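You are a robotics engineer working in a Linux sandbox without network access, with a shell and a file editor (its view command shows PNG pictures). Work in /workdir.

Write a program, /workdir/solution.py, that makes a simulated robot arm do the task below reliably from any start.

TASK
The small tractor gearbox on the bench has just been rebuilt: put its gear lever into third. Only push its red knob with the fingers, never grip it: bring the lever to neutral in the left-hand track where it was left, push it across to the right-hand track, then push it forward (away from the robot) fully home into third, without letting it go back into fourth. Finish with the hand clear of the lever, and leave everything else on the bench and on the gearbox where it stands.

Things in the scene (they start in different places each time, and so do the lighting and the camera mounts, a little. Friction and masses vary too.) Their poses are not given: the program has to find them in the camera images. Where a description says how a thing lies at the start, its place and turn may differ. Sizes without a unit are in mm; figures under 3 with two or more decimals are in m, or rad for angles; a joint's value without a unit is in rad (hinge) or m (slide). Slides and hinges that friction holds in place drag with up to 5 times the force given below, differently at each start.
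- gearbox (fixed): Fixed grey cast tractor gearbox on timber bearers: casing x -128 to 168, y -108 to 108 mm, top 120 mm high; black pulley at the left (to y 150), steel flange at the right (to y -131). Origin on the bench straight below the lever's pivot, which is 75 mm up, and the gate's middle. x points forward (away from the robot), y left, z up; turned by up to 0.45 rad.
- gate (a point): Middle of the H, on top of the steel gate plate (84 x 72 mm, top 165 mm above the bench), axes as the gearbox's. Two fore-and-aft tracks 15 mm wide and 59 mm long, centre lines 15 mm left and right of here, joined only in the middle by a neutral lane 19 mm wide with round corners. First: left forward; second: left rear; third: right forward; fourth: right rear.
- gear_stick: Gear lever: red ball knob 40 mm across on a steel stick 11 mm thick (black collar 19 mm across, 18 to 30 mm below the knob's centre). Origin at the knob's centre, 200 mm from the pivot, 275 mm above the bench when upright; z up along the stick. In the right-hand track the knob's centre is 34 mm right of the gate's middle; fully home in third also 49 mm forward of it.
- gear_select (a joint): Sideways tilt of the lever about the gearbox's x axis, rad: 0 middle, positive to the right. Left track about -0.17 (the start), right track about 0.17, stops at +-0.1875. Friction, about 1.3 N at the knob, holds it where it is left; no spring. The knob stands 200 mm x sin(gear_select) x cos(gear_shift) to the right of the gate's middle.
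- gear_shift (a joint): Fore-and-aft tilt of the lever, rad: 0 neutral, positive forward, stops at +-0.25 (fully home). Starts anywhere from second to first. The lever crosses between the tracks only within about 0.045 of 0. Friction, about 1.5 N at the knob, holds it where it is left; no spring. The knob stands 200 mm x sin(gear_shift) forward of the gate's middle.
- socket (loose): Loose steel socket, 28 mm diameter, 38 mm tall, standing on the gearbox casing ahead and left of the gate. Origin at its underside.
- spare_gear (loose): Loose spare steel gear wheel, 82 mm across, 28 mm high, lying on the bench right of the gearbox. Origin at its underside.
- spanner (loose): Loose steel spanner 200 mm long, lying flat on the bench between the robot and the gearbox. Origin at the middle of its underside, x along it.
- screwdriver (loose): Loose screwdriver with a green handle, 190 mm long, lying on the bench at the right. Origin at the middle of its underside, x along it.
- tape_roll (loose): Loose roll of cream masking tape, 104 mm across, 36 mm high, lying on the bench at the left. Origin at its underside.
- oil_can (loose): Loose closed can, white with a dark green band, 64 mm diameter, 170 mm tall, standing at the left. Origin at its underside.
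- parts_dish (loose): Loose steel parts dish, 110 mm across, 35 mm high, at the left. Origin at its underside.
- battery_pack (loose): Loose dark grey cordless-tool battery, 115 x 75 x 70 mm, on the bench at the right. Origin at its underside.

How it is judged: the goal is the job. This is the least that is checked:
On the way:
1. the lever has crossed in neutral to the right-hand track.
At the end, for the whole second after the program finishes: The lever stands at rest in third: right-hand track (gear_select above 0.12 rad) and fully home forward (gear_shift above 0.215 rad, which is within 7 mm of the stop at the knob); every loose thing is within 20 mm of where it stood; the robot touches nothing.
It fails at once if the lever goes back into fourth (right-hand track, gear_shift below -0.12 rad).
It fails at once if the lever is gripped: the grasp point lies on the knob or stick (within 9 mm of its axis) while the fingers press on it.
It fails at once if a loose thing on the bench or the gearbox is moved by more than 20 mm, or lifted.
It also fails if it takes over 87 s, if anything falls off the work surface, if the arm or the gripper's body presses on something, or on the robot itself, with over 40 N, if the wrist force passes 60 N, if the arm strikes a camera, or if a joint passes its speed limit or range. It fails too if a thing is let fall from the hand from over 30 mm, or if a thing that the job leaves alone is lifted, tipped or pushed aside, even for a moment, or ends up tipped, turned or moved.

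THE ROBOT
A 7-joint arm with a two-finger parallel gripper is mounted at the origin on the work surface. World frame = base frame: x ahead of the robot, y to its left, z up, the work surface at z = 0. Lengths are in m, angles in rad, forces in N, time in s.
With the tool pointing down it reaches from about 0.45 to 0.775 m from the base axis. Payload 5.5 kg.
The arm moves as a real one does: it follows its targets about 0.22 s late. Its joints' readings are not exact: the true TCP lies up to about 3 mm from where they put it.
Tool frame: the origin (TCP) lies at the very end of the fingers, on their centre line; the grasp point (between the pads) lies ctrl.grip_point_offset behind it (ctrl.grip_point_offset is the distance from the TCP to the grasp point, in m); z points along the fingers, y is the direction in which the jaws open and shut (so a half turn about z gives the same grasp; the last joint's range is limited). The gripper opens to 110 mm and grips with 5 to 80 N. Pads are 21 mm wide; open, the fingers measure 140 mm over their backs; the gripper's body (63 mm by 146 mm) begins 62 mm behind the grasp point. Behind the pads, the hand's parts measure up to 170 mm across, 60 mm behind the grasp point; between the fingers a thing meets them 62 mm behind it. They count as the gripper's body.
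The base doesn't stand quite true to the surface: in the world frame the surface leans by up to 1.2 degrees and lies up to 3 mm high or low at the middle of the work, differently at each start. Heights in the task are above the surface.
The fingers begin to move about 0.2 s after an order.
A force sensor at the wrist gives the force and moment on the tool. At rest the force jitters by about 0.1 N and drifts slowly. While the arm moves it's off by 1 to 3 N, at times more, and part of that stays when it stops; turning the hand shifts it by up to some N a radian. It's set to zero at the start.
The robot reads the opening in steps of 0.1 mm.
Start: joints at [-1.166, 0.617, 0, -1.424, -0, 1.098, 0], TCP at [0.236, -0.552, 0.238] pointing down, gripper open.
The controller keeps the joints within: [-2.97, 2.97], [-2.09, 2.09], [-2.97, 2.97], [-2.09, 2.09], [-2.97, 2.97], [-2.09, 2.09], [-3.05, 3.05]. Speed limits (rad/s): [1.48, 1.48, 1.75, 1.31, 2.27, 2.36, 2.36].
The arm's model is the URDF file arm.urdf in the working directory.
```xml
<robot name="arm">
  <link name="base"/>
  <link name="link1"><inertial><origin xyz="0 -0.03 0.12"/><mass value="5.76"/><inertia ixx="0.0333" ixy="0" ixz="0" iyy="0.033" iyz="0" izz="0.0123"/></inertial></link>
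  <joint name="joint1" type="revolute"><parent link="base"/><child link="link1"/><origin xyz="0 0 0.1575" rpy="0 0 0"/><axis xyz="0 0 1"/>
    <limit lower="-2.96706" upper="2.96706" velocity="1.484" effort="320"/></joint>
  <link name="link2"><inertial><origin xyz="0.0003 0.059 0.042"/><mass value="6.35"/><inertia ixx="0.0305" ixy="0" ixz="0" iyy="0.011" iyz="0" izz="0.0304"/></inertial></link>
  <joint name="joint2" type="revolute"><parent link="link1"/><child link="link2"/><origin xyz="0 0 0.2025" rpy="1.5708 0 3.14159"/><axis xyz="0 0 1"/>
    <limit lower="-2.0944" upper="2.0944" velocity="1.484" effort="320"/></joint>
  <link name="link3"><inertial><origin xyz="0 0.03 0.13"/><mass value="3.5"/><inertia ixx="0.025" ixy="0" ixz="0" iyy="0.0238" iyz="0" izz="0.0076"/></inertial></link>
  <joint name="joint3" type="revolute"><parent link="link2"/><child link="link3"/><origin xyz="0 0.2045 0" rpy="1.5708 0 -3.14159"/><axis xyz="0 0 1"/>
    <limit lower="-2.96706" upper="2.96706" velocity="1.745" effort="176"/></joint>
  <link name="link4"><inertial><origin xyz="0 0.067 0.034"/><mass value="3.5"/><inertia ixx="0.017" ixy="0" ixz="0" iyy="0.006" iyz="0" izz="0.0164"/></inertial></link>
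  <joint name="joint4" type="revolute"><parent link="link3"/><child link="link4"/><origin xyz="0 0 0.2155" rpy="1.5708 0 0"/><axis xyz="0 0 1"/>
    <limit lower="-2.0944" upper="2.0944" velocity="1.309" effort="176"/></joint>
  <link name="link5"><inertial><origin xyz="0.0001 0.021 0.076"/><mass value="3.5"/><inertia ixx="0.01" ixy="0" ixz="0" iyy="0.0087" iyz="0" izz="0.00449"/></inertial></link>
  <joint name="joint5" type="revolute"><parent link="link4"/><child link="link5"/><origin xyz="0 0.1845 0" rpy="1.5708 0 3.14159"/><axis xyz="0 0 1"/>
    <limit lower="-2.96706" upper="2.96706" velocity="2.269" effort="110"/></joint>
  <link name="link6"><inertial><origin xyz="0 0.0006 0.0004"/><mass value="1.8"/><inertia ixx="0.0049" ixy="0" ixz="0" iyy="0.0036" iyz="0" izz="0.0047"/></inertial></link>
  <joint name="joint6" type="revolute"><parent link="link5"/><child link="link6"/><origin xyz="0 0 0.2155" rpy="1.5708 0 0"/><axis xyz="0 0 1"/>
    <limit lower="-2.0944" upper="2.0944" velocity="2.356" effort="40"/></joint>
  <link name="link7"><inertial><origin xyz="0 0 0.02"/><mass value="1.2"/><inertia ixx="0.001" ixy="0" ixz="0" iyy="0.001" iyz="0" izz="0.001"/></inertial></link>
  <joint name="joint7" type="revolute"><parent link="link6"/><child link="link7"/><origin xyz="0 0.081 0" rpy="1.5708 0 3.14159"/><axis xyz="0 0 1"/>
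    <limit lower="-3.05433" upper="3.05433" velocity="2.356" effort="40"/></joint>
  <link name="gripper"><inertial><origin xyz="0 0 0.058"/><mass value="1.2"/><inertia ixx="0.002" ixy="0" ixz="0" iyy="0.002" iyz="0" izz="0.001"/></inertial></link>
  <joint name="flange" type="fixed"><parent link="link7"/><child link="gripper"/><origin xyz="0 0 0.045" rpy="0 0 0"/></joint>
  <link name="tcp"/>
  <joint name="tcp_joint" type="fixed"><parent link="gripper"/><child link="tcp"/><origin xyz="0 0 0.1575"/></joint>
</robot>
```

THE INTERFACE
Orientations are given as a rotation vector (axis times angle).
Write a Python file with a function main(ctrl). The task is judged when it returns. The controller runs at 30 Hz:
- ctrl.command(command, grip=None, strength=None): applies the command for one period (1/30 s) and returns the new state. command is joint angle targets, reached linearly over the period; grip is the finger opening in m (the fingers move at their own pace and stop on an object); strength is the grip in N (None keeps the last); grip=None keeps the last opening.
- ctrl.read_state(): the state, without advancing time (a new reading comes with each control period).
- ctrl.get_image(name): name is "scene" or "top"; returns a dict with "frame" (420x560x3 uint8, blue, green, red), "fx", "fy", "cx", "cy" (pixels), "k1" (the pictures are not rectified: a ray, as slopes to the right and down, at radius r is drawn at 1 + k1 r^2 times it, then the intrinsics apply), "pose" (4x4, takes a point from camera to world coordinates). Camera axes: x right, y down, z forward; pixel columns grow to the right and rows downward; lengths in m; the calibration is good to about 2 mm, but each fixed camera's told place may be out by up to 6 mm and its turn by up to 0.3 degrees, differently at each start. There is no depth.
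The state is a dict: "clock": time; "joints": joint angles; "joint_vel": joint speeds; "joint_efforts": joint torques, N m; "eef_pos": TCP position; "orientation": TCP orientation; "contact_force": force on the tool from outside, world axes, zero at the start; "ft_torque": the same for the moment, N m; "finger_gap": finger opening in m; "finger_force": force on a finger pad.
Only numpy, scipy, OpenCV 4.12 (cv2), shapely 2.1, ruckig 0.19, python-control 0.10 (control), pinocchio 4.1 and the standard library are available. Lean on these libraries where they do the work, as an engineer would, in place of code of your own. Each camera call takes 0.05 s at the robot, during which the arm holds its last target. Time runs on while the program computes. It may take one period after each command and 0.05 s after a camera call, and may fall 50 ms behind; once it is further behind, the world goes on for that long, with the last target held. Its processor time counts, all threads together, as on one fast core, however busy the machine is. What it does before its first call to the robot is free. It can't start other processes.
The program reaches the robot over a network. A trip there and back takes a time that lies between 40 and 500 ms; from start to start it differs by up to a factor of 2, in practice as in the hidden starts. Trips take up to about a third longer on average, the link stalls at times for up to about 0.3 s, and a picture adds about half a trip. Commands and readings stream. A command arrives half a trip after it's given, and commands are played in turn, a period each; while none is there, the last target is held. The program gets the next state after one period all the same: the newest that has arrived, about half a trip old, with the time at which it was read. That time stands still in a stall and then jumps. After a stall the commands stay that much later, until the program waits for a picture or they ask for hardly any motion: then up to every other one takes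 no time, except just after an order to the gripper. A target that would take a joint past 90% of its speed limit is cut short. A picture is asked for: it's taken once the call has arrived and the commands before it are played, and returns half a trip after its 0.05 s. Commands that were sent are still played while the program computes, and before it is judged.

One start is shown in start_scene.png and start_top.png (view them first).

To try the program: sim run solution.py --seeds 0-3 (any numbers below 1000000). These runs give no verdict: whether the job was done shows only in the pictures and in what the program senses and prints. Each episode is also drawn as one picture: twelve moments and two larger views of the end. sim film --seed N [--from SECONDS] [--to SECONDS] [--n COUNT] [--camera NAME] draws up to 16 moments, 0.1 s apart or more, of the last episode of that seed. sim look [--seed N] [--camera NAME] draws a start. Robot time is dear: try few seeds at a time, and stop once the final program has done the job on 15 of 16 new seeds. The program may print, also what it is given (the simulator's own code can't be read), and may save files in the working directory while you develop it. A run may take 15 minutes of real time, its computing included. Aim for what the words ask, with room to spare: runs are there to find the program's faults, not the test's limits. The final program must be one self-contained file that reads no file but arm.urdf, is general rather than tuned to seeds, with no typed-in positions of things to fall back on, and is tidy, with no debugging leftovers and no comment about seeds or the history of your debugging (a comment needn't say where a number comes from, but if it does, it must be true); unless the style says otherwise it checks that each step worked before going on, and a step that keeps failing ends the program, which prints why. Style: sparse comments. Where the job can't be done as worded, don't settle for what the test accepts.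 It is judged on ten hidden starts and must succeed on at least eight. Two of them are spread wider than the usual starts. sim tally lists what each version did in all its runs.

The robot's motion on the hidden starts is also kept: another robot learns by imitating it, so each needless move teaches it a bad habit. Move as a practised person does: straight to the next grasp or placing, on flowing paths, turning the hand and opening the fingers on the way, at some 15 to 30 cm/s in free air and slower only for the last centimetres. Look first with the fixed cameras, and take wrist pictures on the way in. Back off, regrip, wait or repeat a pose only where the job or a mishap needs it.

View /workdir/start_scene.png

View /workdir/start_top.png

```bash
cd /workdir; ls -la; sim --help; sim run --help; sim look --help; nproc
```

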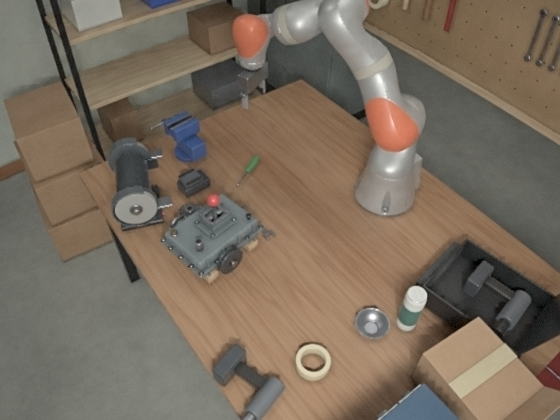

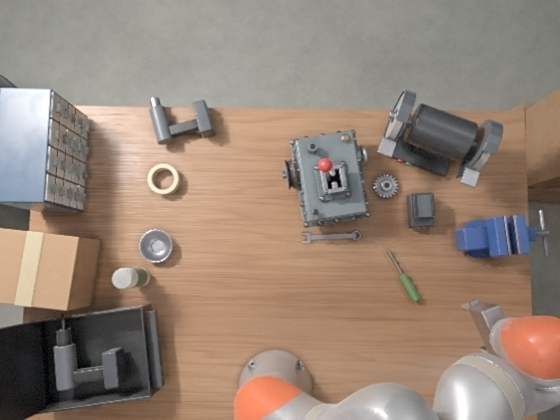

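```text
total 620
drwxr-xr-x  3 agent agent   4096 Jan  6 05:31 .
drwxr-xr-x 23 root  root    4096 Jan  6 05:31 ..
-rw-r--r--  1 agent agent   3287 Jan  1  1970 arm.urdf
drwxr-xr-x  2 agent agent   4096 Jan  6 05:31 pics
-rw-r--r--  1 agent agent 316519 Jan  1  1970 start_scene.png
-rw-r--r--  1 agent agent 296289 Jan  1  1970 start_top.png
usage: sim [-h] {run,look,film,tally} ...

positional arguments:
  {run,look,film,tally}

options:
  -h, --help            show this help message and exit
usage: sim run [-h] [--seeds SEEDS] [--film] program

positional arguments:
  program

options:
  -h, --help     show this help message and exit
  --seeds SEEDS
  --film
usage: sim look [-h] [--seed SEED] [--camera CAMERA]

options:
  -h, --help       show this help message and exit
  --seed SEED
  --camera CAMERA
4
```

```bash
cd /workdir; mkdir -p data; cat > grab.py <<'E'
import pickle,time,numpy as np,glob
def main(ctrl):
    s=ctrl.read_state()
    d={n:ctrl.get_image(n) for n in("top","scene")}
    d['s']=s
    d['top2']=ctrl.get_image('top')
    print(s,ctrl.grip_point_offset,ctrl.read_state()['clock'],dir(ctrl))
    for n in("top","scene"): print({k:v for k,v in d[n].items() if k!='frame'})
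    pickle.dump(d,open('data/g%02d.pkl'%len(glob.glob('data/g*.pkl')),'wb'))
E
sim run grab.py --seeds 0-0; ls data pics; sim look --seed 1; ls pics
```

```text
seed 0: ran (2.88 s)
  peaks (forces smoothed over 0.04 s; joint_speed as a share of its limit): {'wrist_N': 0.03, 'joint_speed': 0.0}
  printed:
    {'clock': 0.0, 'joints': array([-1.16600125e+00,  6.17299497e-01,  2.27969440e-06, -1.42439916e+00,
           -1.13158510e-07,  1.09829505e+00,  2.03276545e-06]), 'joint_vel': array([-0.00136277, -0.000193  , -0.00142096,  0.00023918,  0.00071424,
            0.00190405,  0.00020086]), 'joint_efforts': array([-2.29996621e-01, -5.98597763e+01, -5.60731983e-01,  2.49499452e+01,
           -6.38442624e-01, -5.24087878e-02,  7.61841029e-03]), 'eef_pos': array([ 0.23631033, -0.55153491,  0.23751085]), 'orientation': array([ 1.72881009e+00,  2.62153177e+00, -1.38053426e-03]), 'contact_force': array([0., 0., 0.]), 'ft_torque': array([-0.00189183, -0.0012237 , -0.00284561]), 'finger_force': 0.0, 'finger_gap': 0.11055000000000001} 0.0125 1.4333 ['Unreachable', '__class__', '__delattr__', '__dict__', '__dir__', '__doc__', '__eq__', '__format__', '__ge__', '__getattribute__', '__getstate__', '__gt__', '__hash__', '__init__', '__init_subclass__', '__le__', '__lt__', '__module__', '__ne__', '__new__', '__reduce__', '__reduce_ex__', '__repr__', '__setattr__', '__sizeof__', '__str__', '__subclasshook__', '__weakref__', 'command', 'get_image', 'grip_point_offset', 'read_state']
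    {'fx': 415.65081286455285, 'fy': 415.65081286455285, 'cx': 282.11132628414316, 'cy': 225.49017272316271, 'k1': 0.023774485620161556, 'pose': array([[-0.00734901, -0.9955906 ,  0.09351659,  0.40659095],
           [-0.99992913,  0.00819247,  0.00863863, -0.04460439],
           [-0.00936667, -0.09344648, -0.99558024,  1.42002564],
           [ 0.        ,  0.        ,  0.        ,  1.        ]])}
    {'fx': 489.51342835592686, 'fy': 489.51342835592686, 'cx': 278.9298627963585, 'cy': 211.8530131476727, 'k1': -0.13579556803390527, 'pose': array([[-0.81202656,  0.44295918, -0.38000004,  1.12464088],
           [ 0.58342982,  0.63275645, -0.50914528,  0.8142768 ],
           [ 0.0149169 , -0.63514285, -0.77225064,  1.42457903],
           [ 0.        ,  0.        ,  0.        ,  1.        ]])}
1 run
data:
g00.pkl

pics:
picture: /workdir/pics/look_1.png
look_1.png
```

```bash
cd /workdir; sed -i '/print/d;/for n in("top","scene"): *$/d' grab.py; cat grab.py; sim run grab.py --seeds 1-7 | grep seed; cat > crop.py <<'E'
import pickle,glob,cv2,numpy as np
rows=[]
for f in sorted(glob.glob('data/g*.pkl')):
    d=pickle.load(open(f,'rb'));r=[]
    for n in('top','scene'):
        im=d[n]['frame'];h=cv2.cvtColor(im,cv2.COLOR_BGR2HSV)
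        m=(((h[...,0]<4)|(h[...,0]>172))&(h[...,1]>130)&(h[...,2]>90)).astype('u1')
        k,l,st,c=cv2.connectedComponentsWithStats(m)
        i=min(range(1,k),key=lambda i:abs(st[i,4]-130)+30*abs(st[i,2]-st[i,3]))
        print(f,n,st[i],d[n]['pose'][:3,3].round(3),round(d[n]['fx']),round(d[n]['k1'],3))
        r.append(cv2.resize(cv2.getRectSubPix(im,(130,130),(c[i][0],c[i][1]+20)),None,fx=4,fy=4,interpolation=cv2.INTER_CUBIC))
    rows.append(np.hstack(r))
for j in range(0,len(rows),4):
    cv2.imwrite('pics/c%d.png'%(j//4),np.vstack([np.hstack(rows[j:j+2]),np.hstack(rows[j+2:j+4])]))
E
python3 crop.py
```

View /workdir/pics/c0.png

View /workdir/pics/c1.png

```text
import pickle,time,numpy as np,glob
def main(ctrl):
    s=ctrl.read_state()
    d={n:ctrl.get_image(n) for n in("top","scene")}
    d['s']=s
    d['top2']=ctrl.get_image('top')
    pickle.dump(d,open('data/g%02d.pkl'%len(glob.glob('data/g*.pkl')),'wb'))
seed 1: ran (3.08 s)
seed 2: ran (2.68 s)
seed 3: ran (3.36 s)
seed 4: ran (3.48 s)
seed 5: ran (2.66 s)
seed 6: ran (3.12 s)
seed 7: ran (3.11 s)
data/g00.pkl top [248 193   8  10  50] [ 0.407 -0.045  1.42 ] 416 0.024
data/g00.pkl scene [453   0   6  16  41] [1.125 0.814 1.425] 490 -0.136
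data/g01.pkl top [194 238  11   9  63] [ 0.412 -0.017  1.44 ] 416 0.024
data/g01.pkl scene [448   7   2   2   2] [1.15  0.81  1.363] 490 -0.136
data/g02.pkl top [294 193   8  10  56] [ 0.384 -0.026  1.44 ] 416 0.024
data/g02.pkl scene [552 365   6   6   9] [1.115 0.813 1.414] 490 -0.136
data/g03.pkl top [291 190   8   8  26] [ 0.395 -0.021  1.443] 416 0.024
data/g03.pkl scene [549 357  11  16 100] [1.138 0.817 1.412] 490 -0.136
data/g04.pkl top [289 206   9  10  60] [ 0.407 -0.026  1.446] 416 0.024
data/g04.pkl scene [252 189   1   1   1] [1.157 0.851 1.392] 490 -0.136
data/g05.pkl top [205 212  11  10  63] [ 0.399 -0.031  1.429] 416 0.024
data/g05.pkl scene [543 372  17  20 120] [1.131 0.794 1.412] 490 -0.136
data/g06.pkl top [219 174   8   9  48] [ 0.372 -0.051  1.422] 416 0.024
data/g06.pkl scene [284 251   5   4  10] [1.105 0.79  1.394] 490 -0.136
data/g07.pkl top [237 177   1   1   1] [ 0.446 -0.037  1.436] 416 0.024
data/g07.pkl scene [257 231   4   4   7] [1.146 0.819 1.402] 490 -0.136
```

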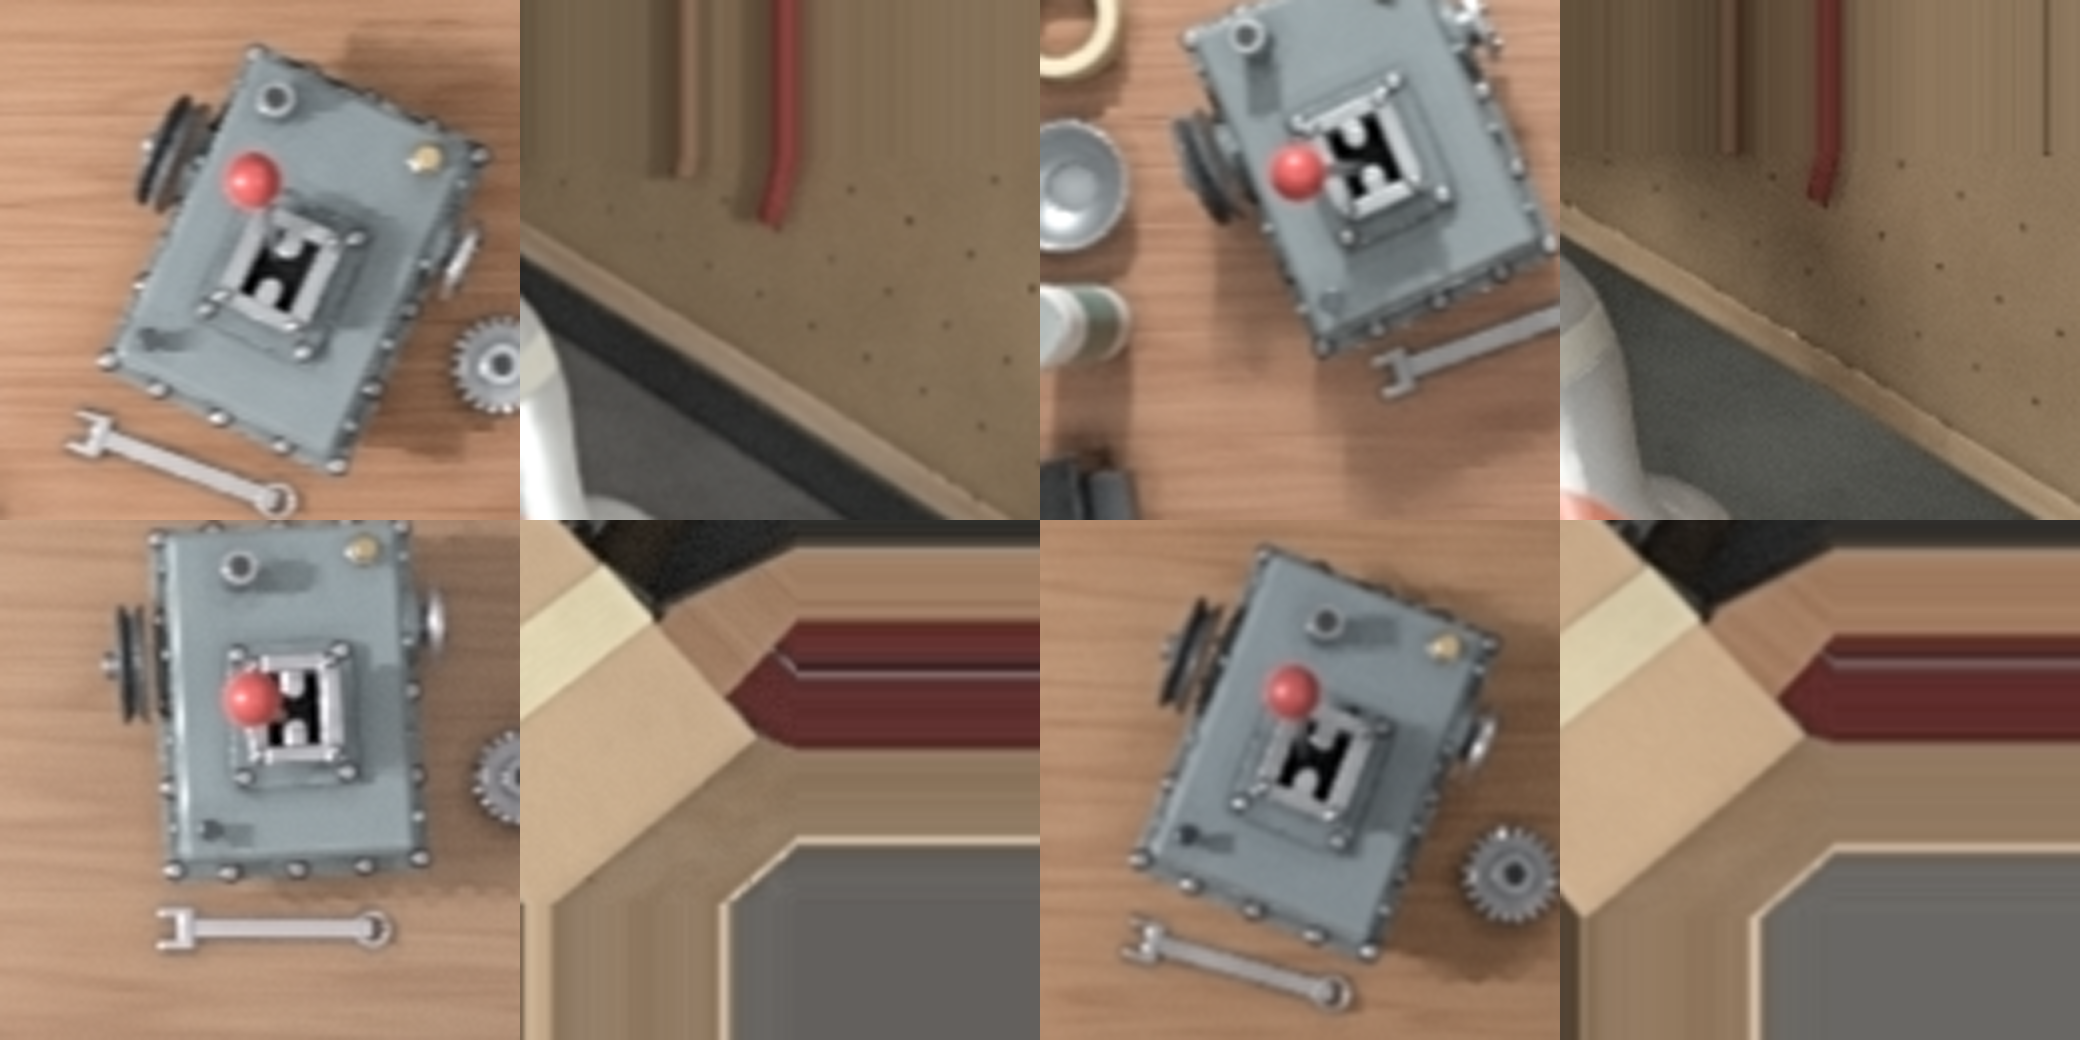

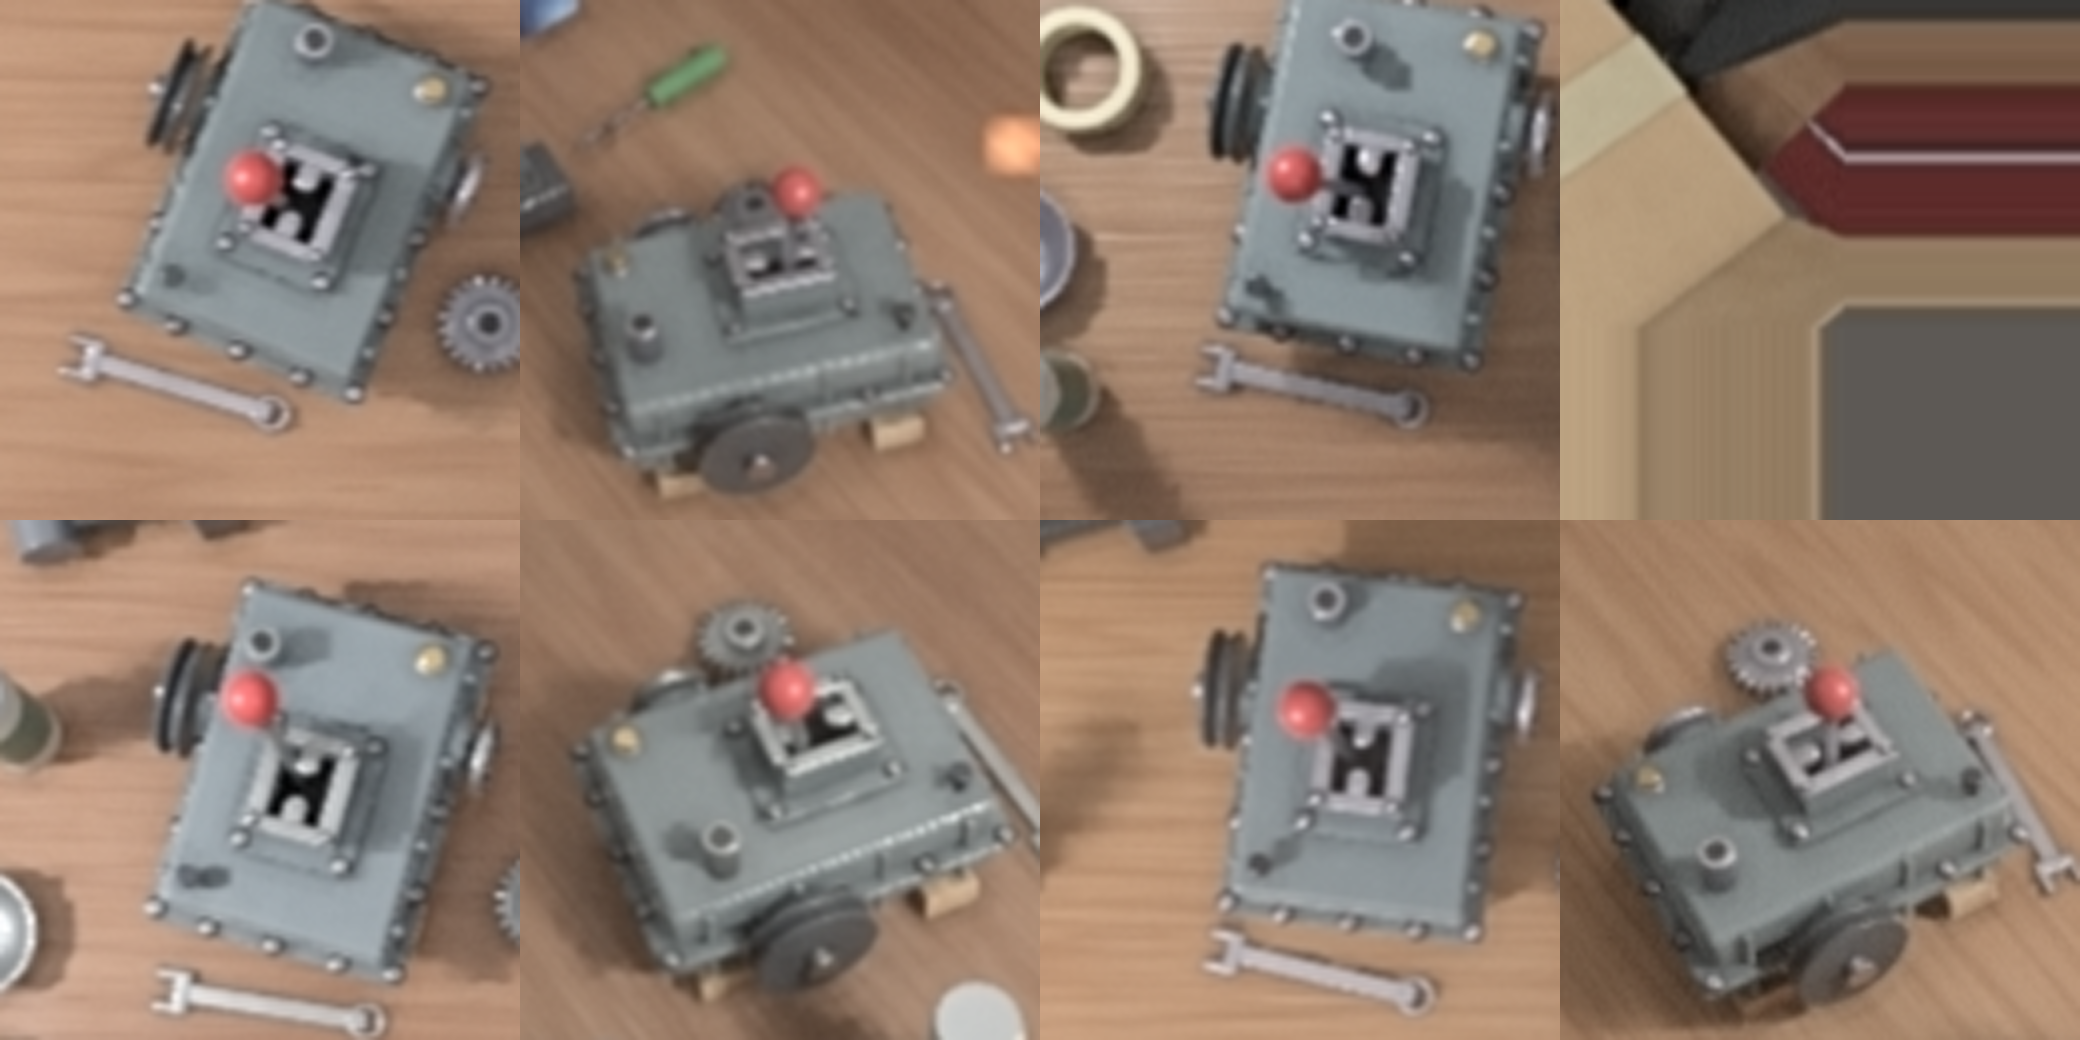

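```bash
cd /workdir; cat > vis.py <<'E'
import cv2
import numpy as np
from scipy.optimize import least_squares
from scipy.spatial.transform import Rotation

LEVER, PIVOT_Z, GATE_Z, KNOB_R = 0.200, 0.075, 0.165, 0.020
TRACK = 0.17


class Failure(Exception):
    pass


def rot_z(angle):
    return Rotation.from_euler("z", angle).as_matrix()


def lever_point(x, y):
    """Knob centre in the gearbox frame, from its forward and leftward offsets."""
    return np.array([x, y, PIVOT_Z + np.sqrt(LEVER**2 - x * x - y * y)])


class View:
    def __init__(self, image):
        self.frame = image["frame"].astype(np.float32)
        self.K = np.array([[image["fx"], 0, image["cx"]], [0, image["fy"], image["cy"]], [0, 0, 1]])
        self.dist = np.array([image["k1"], 0, 0, 0])
        pose = np.asarray(image["pose"])
        self.R, self.origin = pose[:3, :3], pose[:3, 3]

    def project(self, points):
        p = (points - self.origin) @ self.R
        slope = p[..., :2] / p[..., 2:]
        slope = slope * (1 + self.dist[0] * (slope**2).sum(-1, keepdims=True))
        return slope * self.K.diagonal()[:2] + self.K[:2, 2]

    def rays(self, pixels):
        slope = cv2.undistortPoints(np.reshape(pixels, (-1, 1, 2)).astype(float), self.K, self.dist)[:, 0]
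        d = np.c_[slope, np.ones(len(slope))] @ self.R.T
        return d / np.linalg.norm(d, axis=1, keepdims=True)

    def at_height(self, ray, z):
        return self.origin + ray * (z - self.origin[2]) / ray[2]

    def sample(self, image, points):
        uv = self.project(points).astype(np.float32)
        return cv2.remap(image, uv[..., 0], uv[..., 1], cv2.INTER_CUBIC, borderMode=cv2.BORDER_REPLICATE)

    def redness(self):
        b, g, r = cv2.split(self.frame)
        return (r - g - 1.5 * np.maximum(g - b, 0)) / (r + 20)


def grid(centre, yaw, half_x, half_y, step):
    x, y = np.meshgrid(np.arange(-half_x, half_x + step / 2, step), np.arange(-half_y, half_y + step / 2, step), indexing="ij")
    return centre + np.dstack([x, y, 0 * x]) @ rot_z(yaw).T


def knob_candidates(view):
    """Centres of red balls of the knob's size, as rays, best first."""
    red = view.redness()
    count, _, stats, centres = cv2.connectedComponentsWithStats((red > 0.25).astype(np.uint8))
    found = []
    for i in range(1, count):
        if not 40 < stats[i, cv2.CC_STAT_AREA] < 400:
            continue
        ray = view.rays(centres[i])[0]
        if ray[2] > -0.3:
            continue
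        fit = fit_ball(view, view.at_height(ray, PIVOT_Z + LEVER))
        if fit: found.append(fit)
    return sorted(found, key=lambda f: -f[1])


def fit_ball(view, guess):
    """Fit the knob's outline; returns its ray and the share of the outline that was seen."""
    b, g, r = cv2.split(view.frame)
    red = r - g - 1.5 * np.maximum(g - b, 0)
    angles = np.linspace(0, 2 * np.pi, 48, endpoint=False)
    radii = np.arange(0.008, 0.030, 0.0004)
    centre = guess
    for _ in range(3):
        axis = (centre - view.origin) / np.linalg.norm(centre - view.origin)
        u = np.cross(axis, [1, 0, 0]); u /= np.linalg.norm(u)
        plane = np.array([u, np.cross(axis, u)])
        spokes = np.c_[np.cos(angles), np.sin(angles)]
        profile = view.sample(red, centre + radii[None, :, None] * (spokes @ plane)[:, None])
        fall = -np.gradient(cv2.GaussianBlur(profile, (0, 1), 2.5), axis=1)
        edge = radii[fall.argmax(1)][:, None] * spokes
        miss = lambda c: np.linalg.norm(edge - c, axis=1) - KNOB_R
        c = least_squares(miss, [0, 0], loss="cauchy", f_scale=0.001, x_scale=0.001).x
        centre = centre + c @ plane
    ray = (centre - view.origin) / np.linalg.norm(centre - view.origin)
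    return ray, np.mean(np.abs(miss(c)) < 0.002), np.median(miss(c))


def casing_yaw(view, centre):
    """The turn at which the gearbox's edges line up best with the axes."""
    grey = view.frame.mean(2)
    chroma = view.frame[..., 2] - view.frame[..., 0]
    both = cv2.merge([grey, 2*chroma])

    def sharpness(yaw):
        patch = view.sample(both, grid(centre, yaw, 0.20, 0.20, 0.002))
        patch = cv2.GaussianBlur(patch, (0, 0), 0.8)
        return sum(((np.diff(patch, axis=a) * np.delete(window, 0, a)).sum(1 - a) ** 2).sum() for a in (0, 1))
    r = np.linalg.norm(grid(np.zeros(3), 0, .2, .2, .002), axis=2)
    window = np.clip((0.2 - r) / 0.03, 0, 1)[..., None]
    coarse = max(np.arange(-0.76, 0.77, 0.02), key=sharpness)
    return max(coarse + np.arange(-0.02, 0.021, 0.002), key=sharpness)


def gate_template(step):
    x, y, _ = np.abs(grid(np.zeros(3), 0, 0.039, 0.033, step)).transpose(2, 0, 1)
    opening = (x < 0.0295) & (y < 0.0225)
    divider = np.hypot(np.minimum(x - 0.017, 0), y) < 0.0075
    return cv2.GaussianBlur((~opening | divider).astype(np.float32), (0, 0), 0.002 / step)


def find_gate(view, knob_ray, yaw):
    step = 0.0005
    knob = view.at_height(knob_ray, PIVOT_Z + LEVER)
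    centre = np.r_[knob[:2], GATE_Z] + rot_z(yaw) @ [0, -LEVER * np.sin(TRACK), 0]
    points = grid(centre, yaw, 0.039 + 0.062, 0.033 + 0.018, step)
    patch = view.sample(view.frame.mean(2), points)
    seen = (np.linalg.norm(np.cross(points - view.origin, knob_ray), axis=2) > 1.25 * KNOB_R).astype(np.float32)
    t = gate_template(step)
    corr = lambda a, b: cv2.matchTemplate(a, b, cv2.TM_CCORR)
    one = np.ones_like(t)
    patch = (patch - patch.mean()) * seen
    n, sp, st = corr(seen, one), corr(patch, one), corr(seen, t)
    score = (corr(patch, t) - sp * st / n) / np.sqrt((corr(patch**2, one) - sp**2 / n) * (corr(seen, t * t) - st**2 / n))
    i, j = np.unravel_index(score.argmax(), score.shape)
    return points[i + t.shape[0] // 2, j + t.shape[1] // 2], score.max()
E
cat > tv.py <<'E'
import pickle,glob,time
from vis import *
ims=[]
for f in sorted(glob.glob('data/g*.pkl')):
  d=pickle.load(open(f,'rb'))
  for nm in('top','top2'):
    t0=time.time()
    T,S=View(d[nm]),View(d['scene'])
    ct,cs=knob_candidates(T),knob_candidates(S)
    k=T.at_height(ct[0][0],.27);ks=S.at_height(cs[0][0],.27)
    yaw=casing_yaw(T,np.r_[k[:2],.12]+[.02,-.034,0])
    g,sc=find_gate(T,ct[0][0],yaw)
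    for _ in range(3):
        rel=rot_z(yaw).T@(k-g);z=lever_point(*rel[:2])[2];k=T.at_height(ct[0][0],z)
    ks=S.at_height(cs[0][0],z)
    print(f,[np.round(c[1:],4).tolist() for c in ct],[np.round(c[1:],4).tolist() for c in cs],'yaw %.3f'%yaw,g.round(3),'%.2f'%sc,(rel*1e3).round(1),((ks-k)*1e3).round(1),'%.2f'%(time.time()-t0))
  im=T.sample(T.frame,grid(g,yaw,.2,.15,.0006))[::-1,::-1].clip(0,255).astype('u1').copy()
  h,w=im.shape[:2]
  for a,b in((42,36),(29.5,22.5),(9.5,7.5)): cv2.rectangle(im,(int(w/2-b/.6),int(h/2-a/.6)),(int(w/2+b/.6),int(h/2+a/.6)),(0,255,0))
  ims.append(im)
cv2.imwrite('pics/v.png',np.vstack([np.hstack(ims[:4]),np.hstack(ims[4:8])]))
d=pickle.load(open('data/g00.pkl','rb'))
cv2.imwrite('pics/h.png',np.hstack([cv2.resize(cv2.getRectSubPix(d[n]['frame'],(130,130),tuple(map(float,View(d[n]).project(d['s']['eef_pos']+[0,0,.05])))),None,fx=6,fy=6,interpolation=cv2.INTER_CUBIC) for n in('top','scene')]))
E
python3 tv.py
```

View /workdir/pics/v.png

View /workdir/pics/h.png

```text
data/g00.pkl [[0.75, -0.0009]] [[0.5625, -0.0016], [0.4792, -0.0001], [0.3333, -0.0018], [0.2708, 0.003]] yaw -0.434 [0.543 0.044 0.165] 0.91 [ 41.3  31.3 103.2] [-18.4  -7.8   0. ] 0.59
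data/g00.pkl [[0.625, -0.0014]] [[0.5625, -0.0016], [0.4792, -0.0001], [0.3333, -0.0018], [0.2708, 0.003]] yaw -0.434 [0.543 0.043 0.165] 0.92 [ 40.2  31.3 103.4] [-17.6  -7.6   0. ] 0.57
data/g01.pkl [[0.7083, -0.0014]] [[0.5833, 0.0008], [0.5, -0.0019], [0.375, 0.0016], [0.3125, -0.0001]] yaw 0.396 [0.493 0.191 0.165] 0.92 [ -6.6  32.8 107.2] [-196.2  645.3    0. ] 0.48
data/g01.pkl [[0.7083, -0.0012]] [[0.5833, 0.0008], [0.5, -0.0019], [0.375, 0.0016], [0.3125, -0.0001]] yaw 0.396 [0.493 0.19  0.165] 0.92 [ -6.7  32.3 107.3] [-196.3  646.1    0. ] 0.46
data/g02.pkl [[0.8333, -0.0014]] [[0.6042, -0.0003], [0.4375, -0.0007], [0.4167, -0.0027]] yaw 0.072 [ 0.582 -0.077  0.165] 0.91 [ -8.5  33.3 107. ] [-239.4  904.1    0. ] 0.48
data/g02.pkl [[0.7292, -0.0013]] [[0.6042, -0.0003], [0.4375, -0.0007], [0.4167, -0.0027]] yaw 0.072 [ 0.582 -0.077  0.165] 0.91 [ -8.1  31.8 107.3] [-239.8  905.3    0. ] 0.46
data/g03.pkl [[0.5833, -0.0018]] [[0.6875, -0.0015], [0.4792, 0.0016], [0.375, -0.0011]] yaw -0.368 [ 0.58  -0.083  0.165] 0.92 [ 22.1  30.  106.5] [-4.6 13.8  0. ] 0.47
data/g03.pkl [[0.5, -0.0019]] [[0.6875, -0.0015], [0.4792, 0.0016], [0.375, -0.0011]] yaw -0.366 [ 0.58  -0.083  0.165] 0.92 [ 20.7  31.5 106.4] [-4.1 11.7  0. ] 0.45
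data/g04.pkl [[0.5833, -0.0014]] [[0.6042, -0.0017], [0.4792, 0.0009], [0.3958, 0.001], [0.3542, -0.0007]] yaw -0.380 [ 0.559 -0.075  0.165] 0.94 [ -9.6  32.4 107.1] [-3.4 -1.5  0. ] 0.52
data/g04.pkl [[0.6042, -0.0013]] [[0.6042, -0.0017], [0.4792, 0.0009], [0.3958, 0.001], [0.3542, -0.0007]] yaw -0.380 [ 0.559 -0.075  0.165] 0.94 [ -9.1  33.5 107. ] [-4.4 -2.   0. ] 0.52
data/g05.pkl [[0.6458, -0.0014]] [[0.6667, -0.0015], [0.4167, 0.0002], [0.4167, 0.0005], [0.3333, 0.0003]] yaw -0.200 [0.538 0.138 0.165] 0.90 [ -9.3  31.9 107.2] [-2.1 -5.  -0. ] 0.50
data/g05.pkl [[0.5833, -0.0016]] [[0.6667, -0.0015], [0.4167, 0.0002], [0.4167, 0.0005], [0.3333, 0.0003]] yaw -0.198 [0.538 0.139 0.165] 0.91 [-10.3  30.9 107.3] [-1.  -4.2  0. ] 0.48
data/g06.pkl [[0.6458, -0.0014]] [[0.4792, 0.0008], [0.4583, -0.0021], [0.3125, -0.0001]] yaw -0.240 [0.594 0.142 0.165] 0.89 [ 36.1  33.3 103.9] [-325.5  696.1    0. ] 0.46
data/g06.pkl [[0.6875, -0.0014]] [[0.4792, 0.0008], [0.4583, -0.0021], [0.3125, -0.0001]] yaw -0.242 [0.593 0.143 0.165] 0.89 [ 36.1  32.8 104. ] [-324.9  696.4    0. ] 0.48
data/g07.pkl [[0.6667, -0.0013]] [[0.6042, -0.0017], [0.3542, -0.0007]] yaw -0.108 [0.632 0.058 0.165] 0.93 [ 15.6  33.8 106.5] [ 6.2 -0.8  0. ] 0.49
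data/g07.pkl [[0.75, -0.0012]] [[0.6042, -0.0017], [0.3542, -0.0007]] yaw -0.108 [0.632 0.058 0.165] 0.94 [ 15.   31.7 106.9] [ 7.1  1.5 -0. ] 0.46
```

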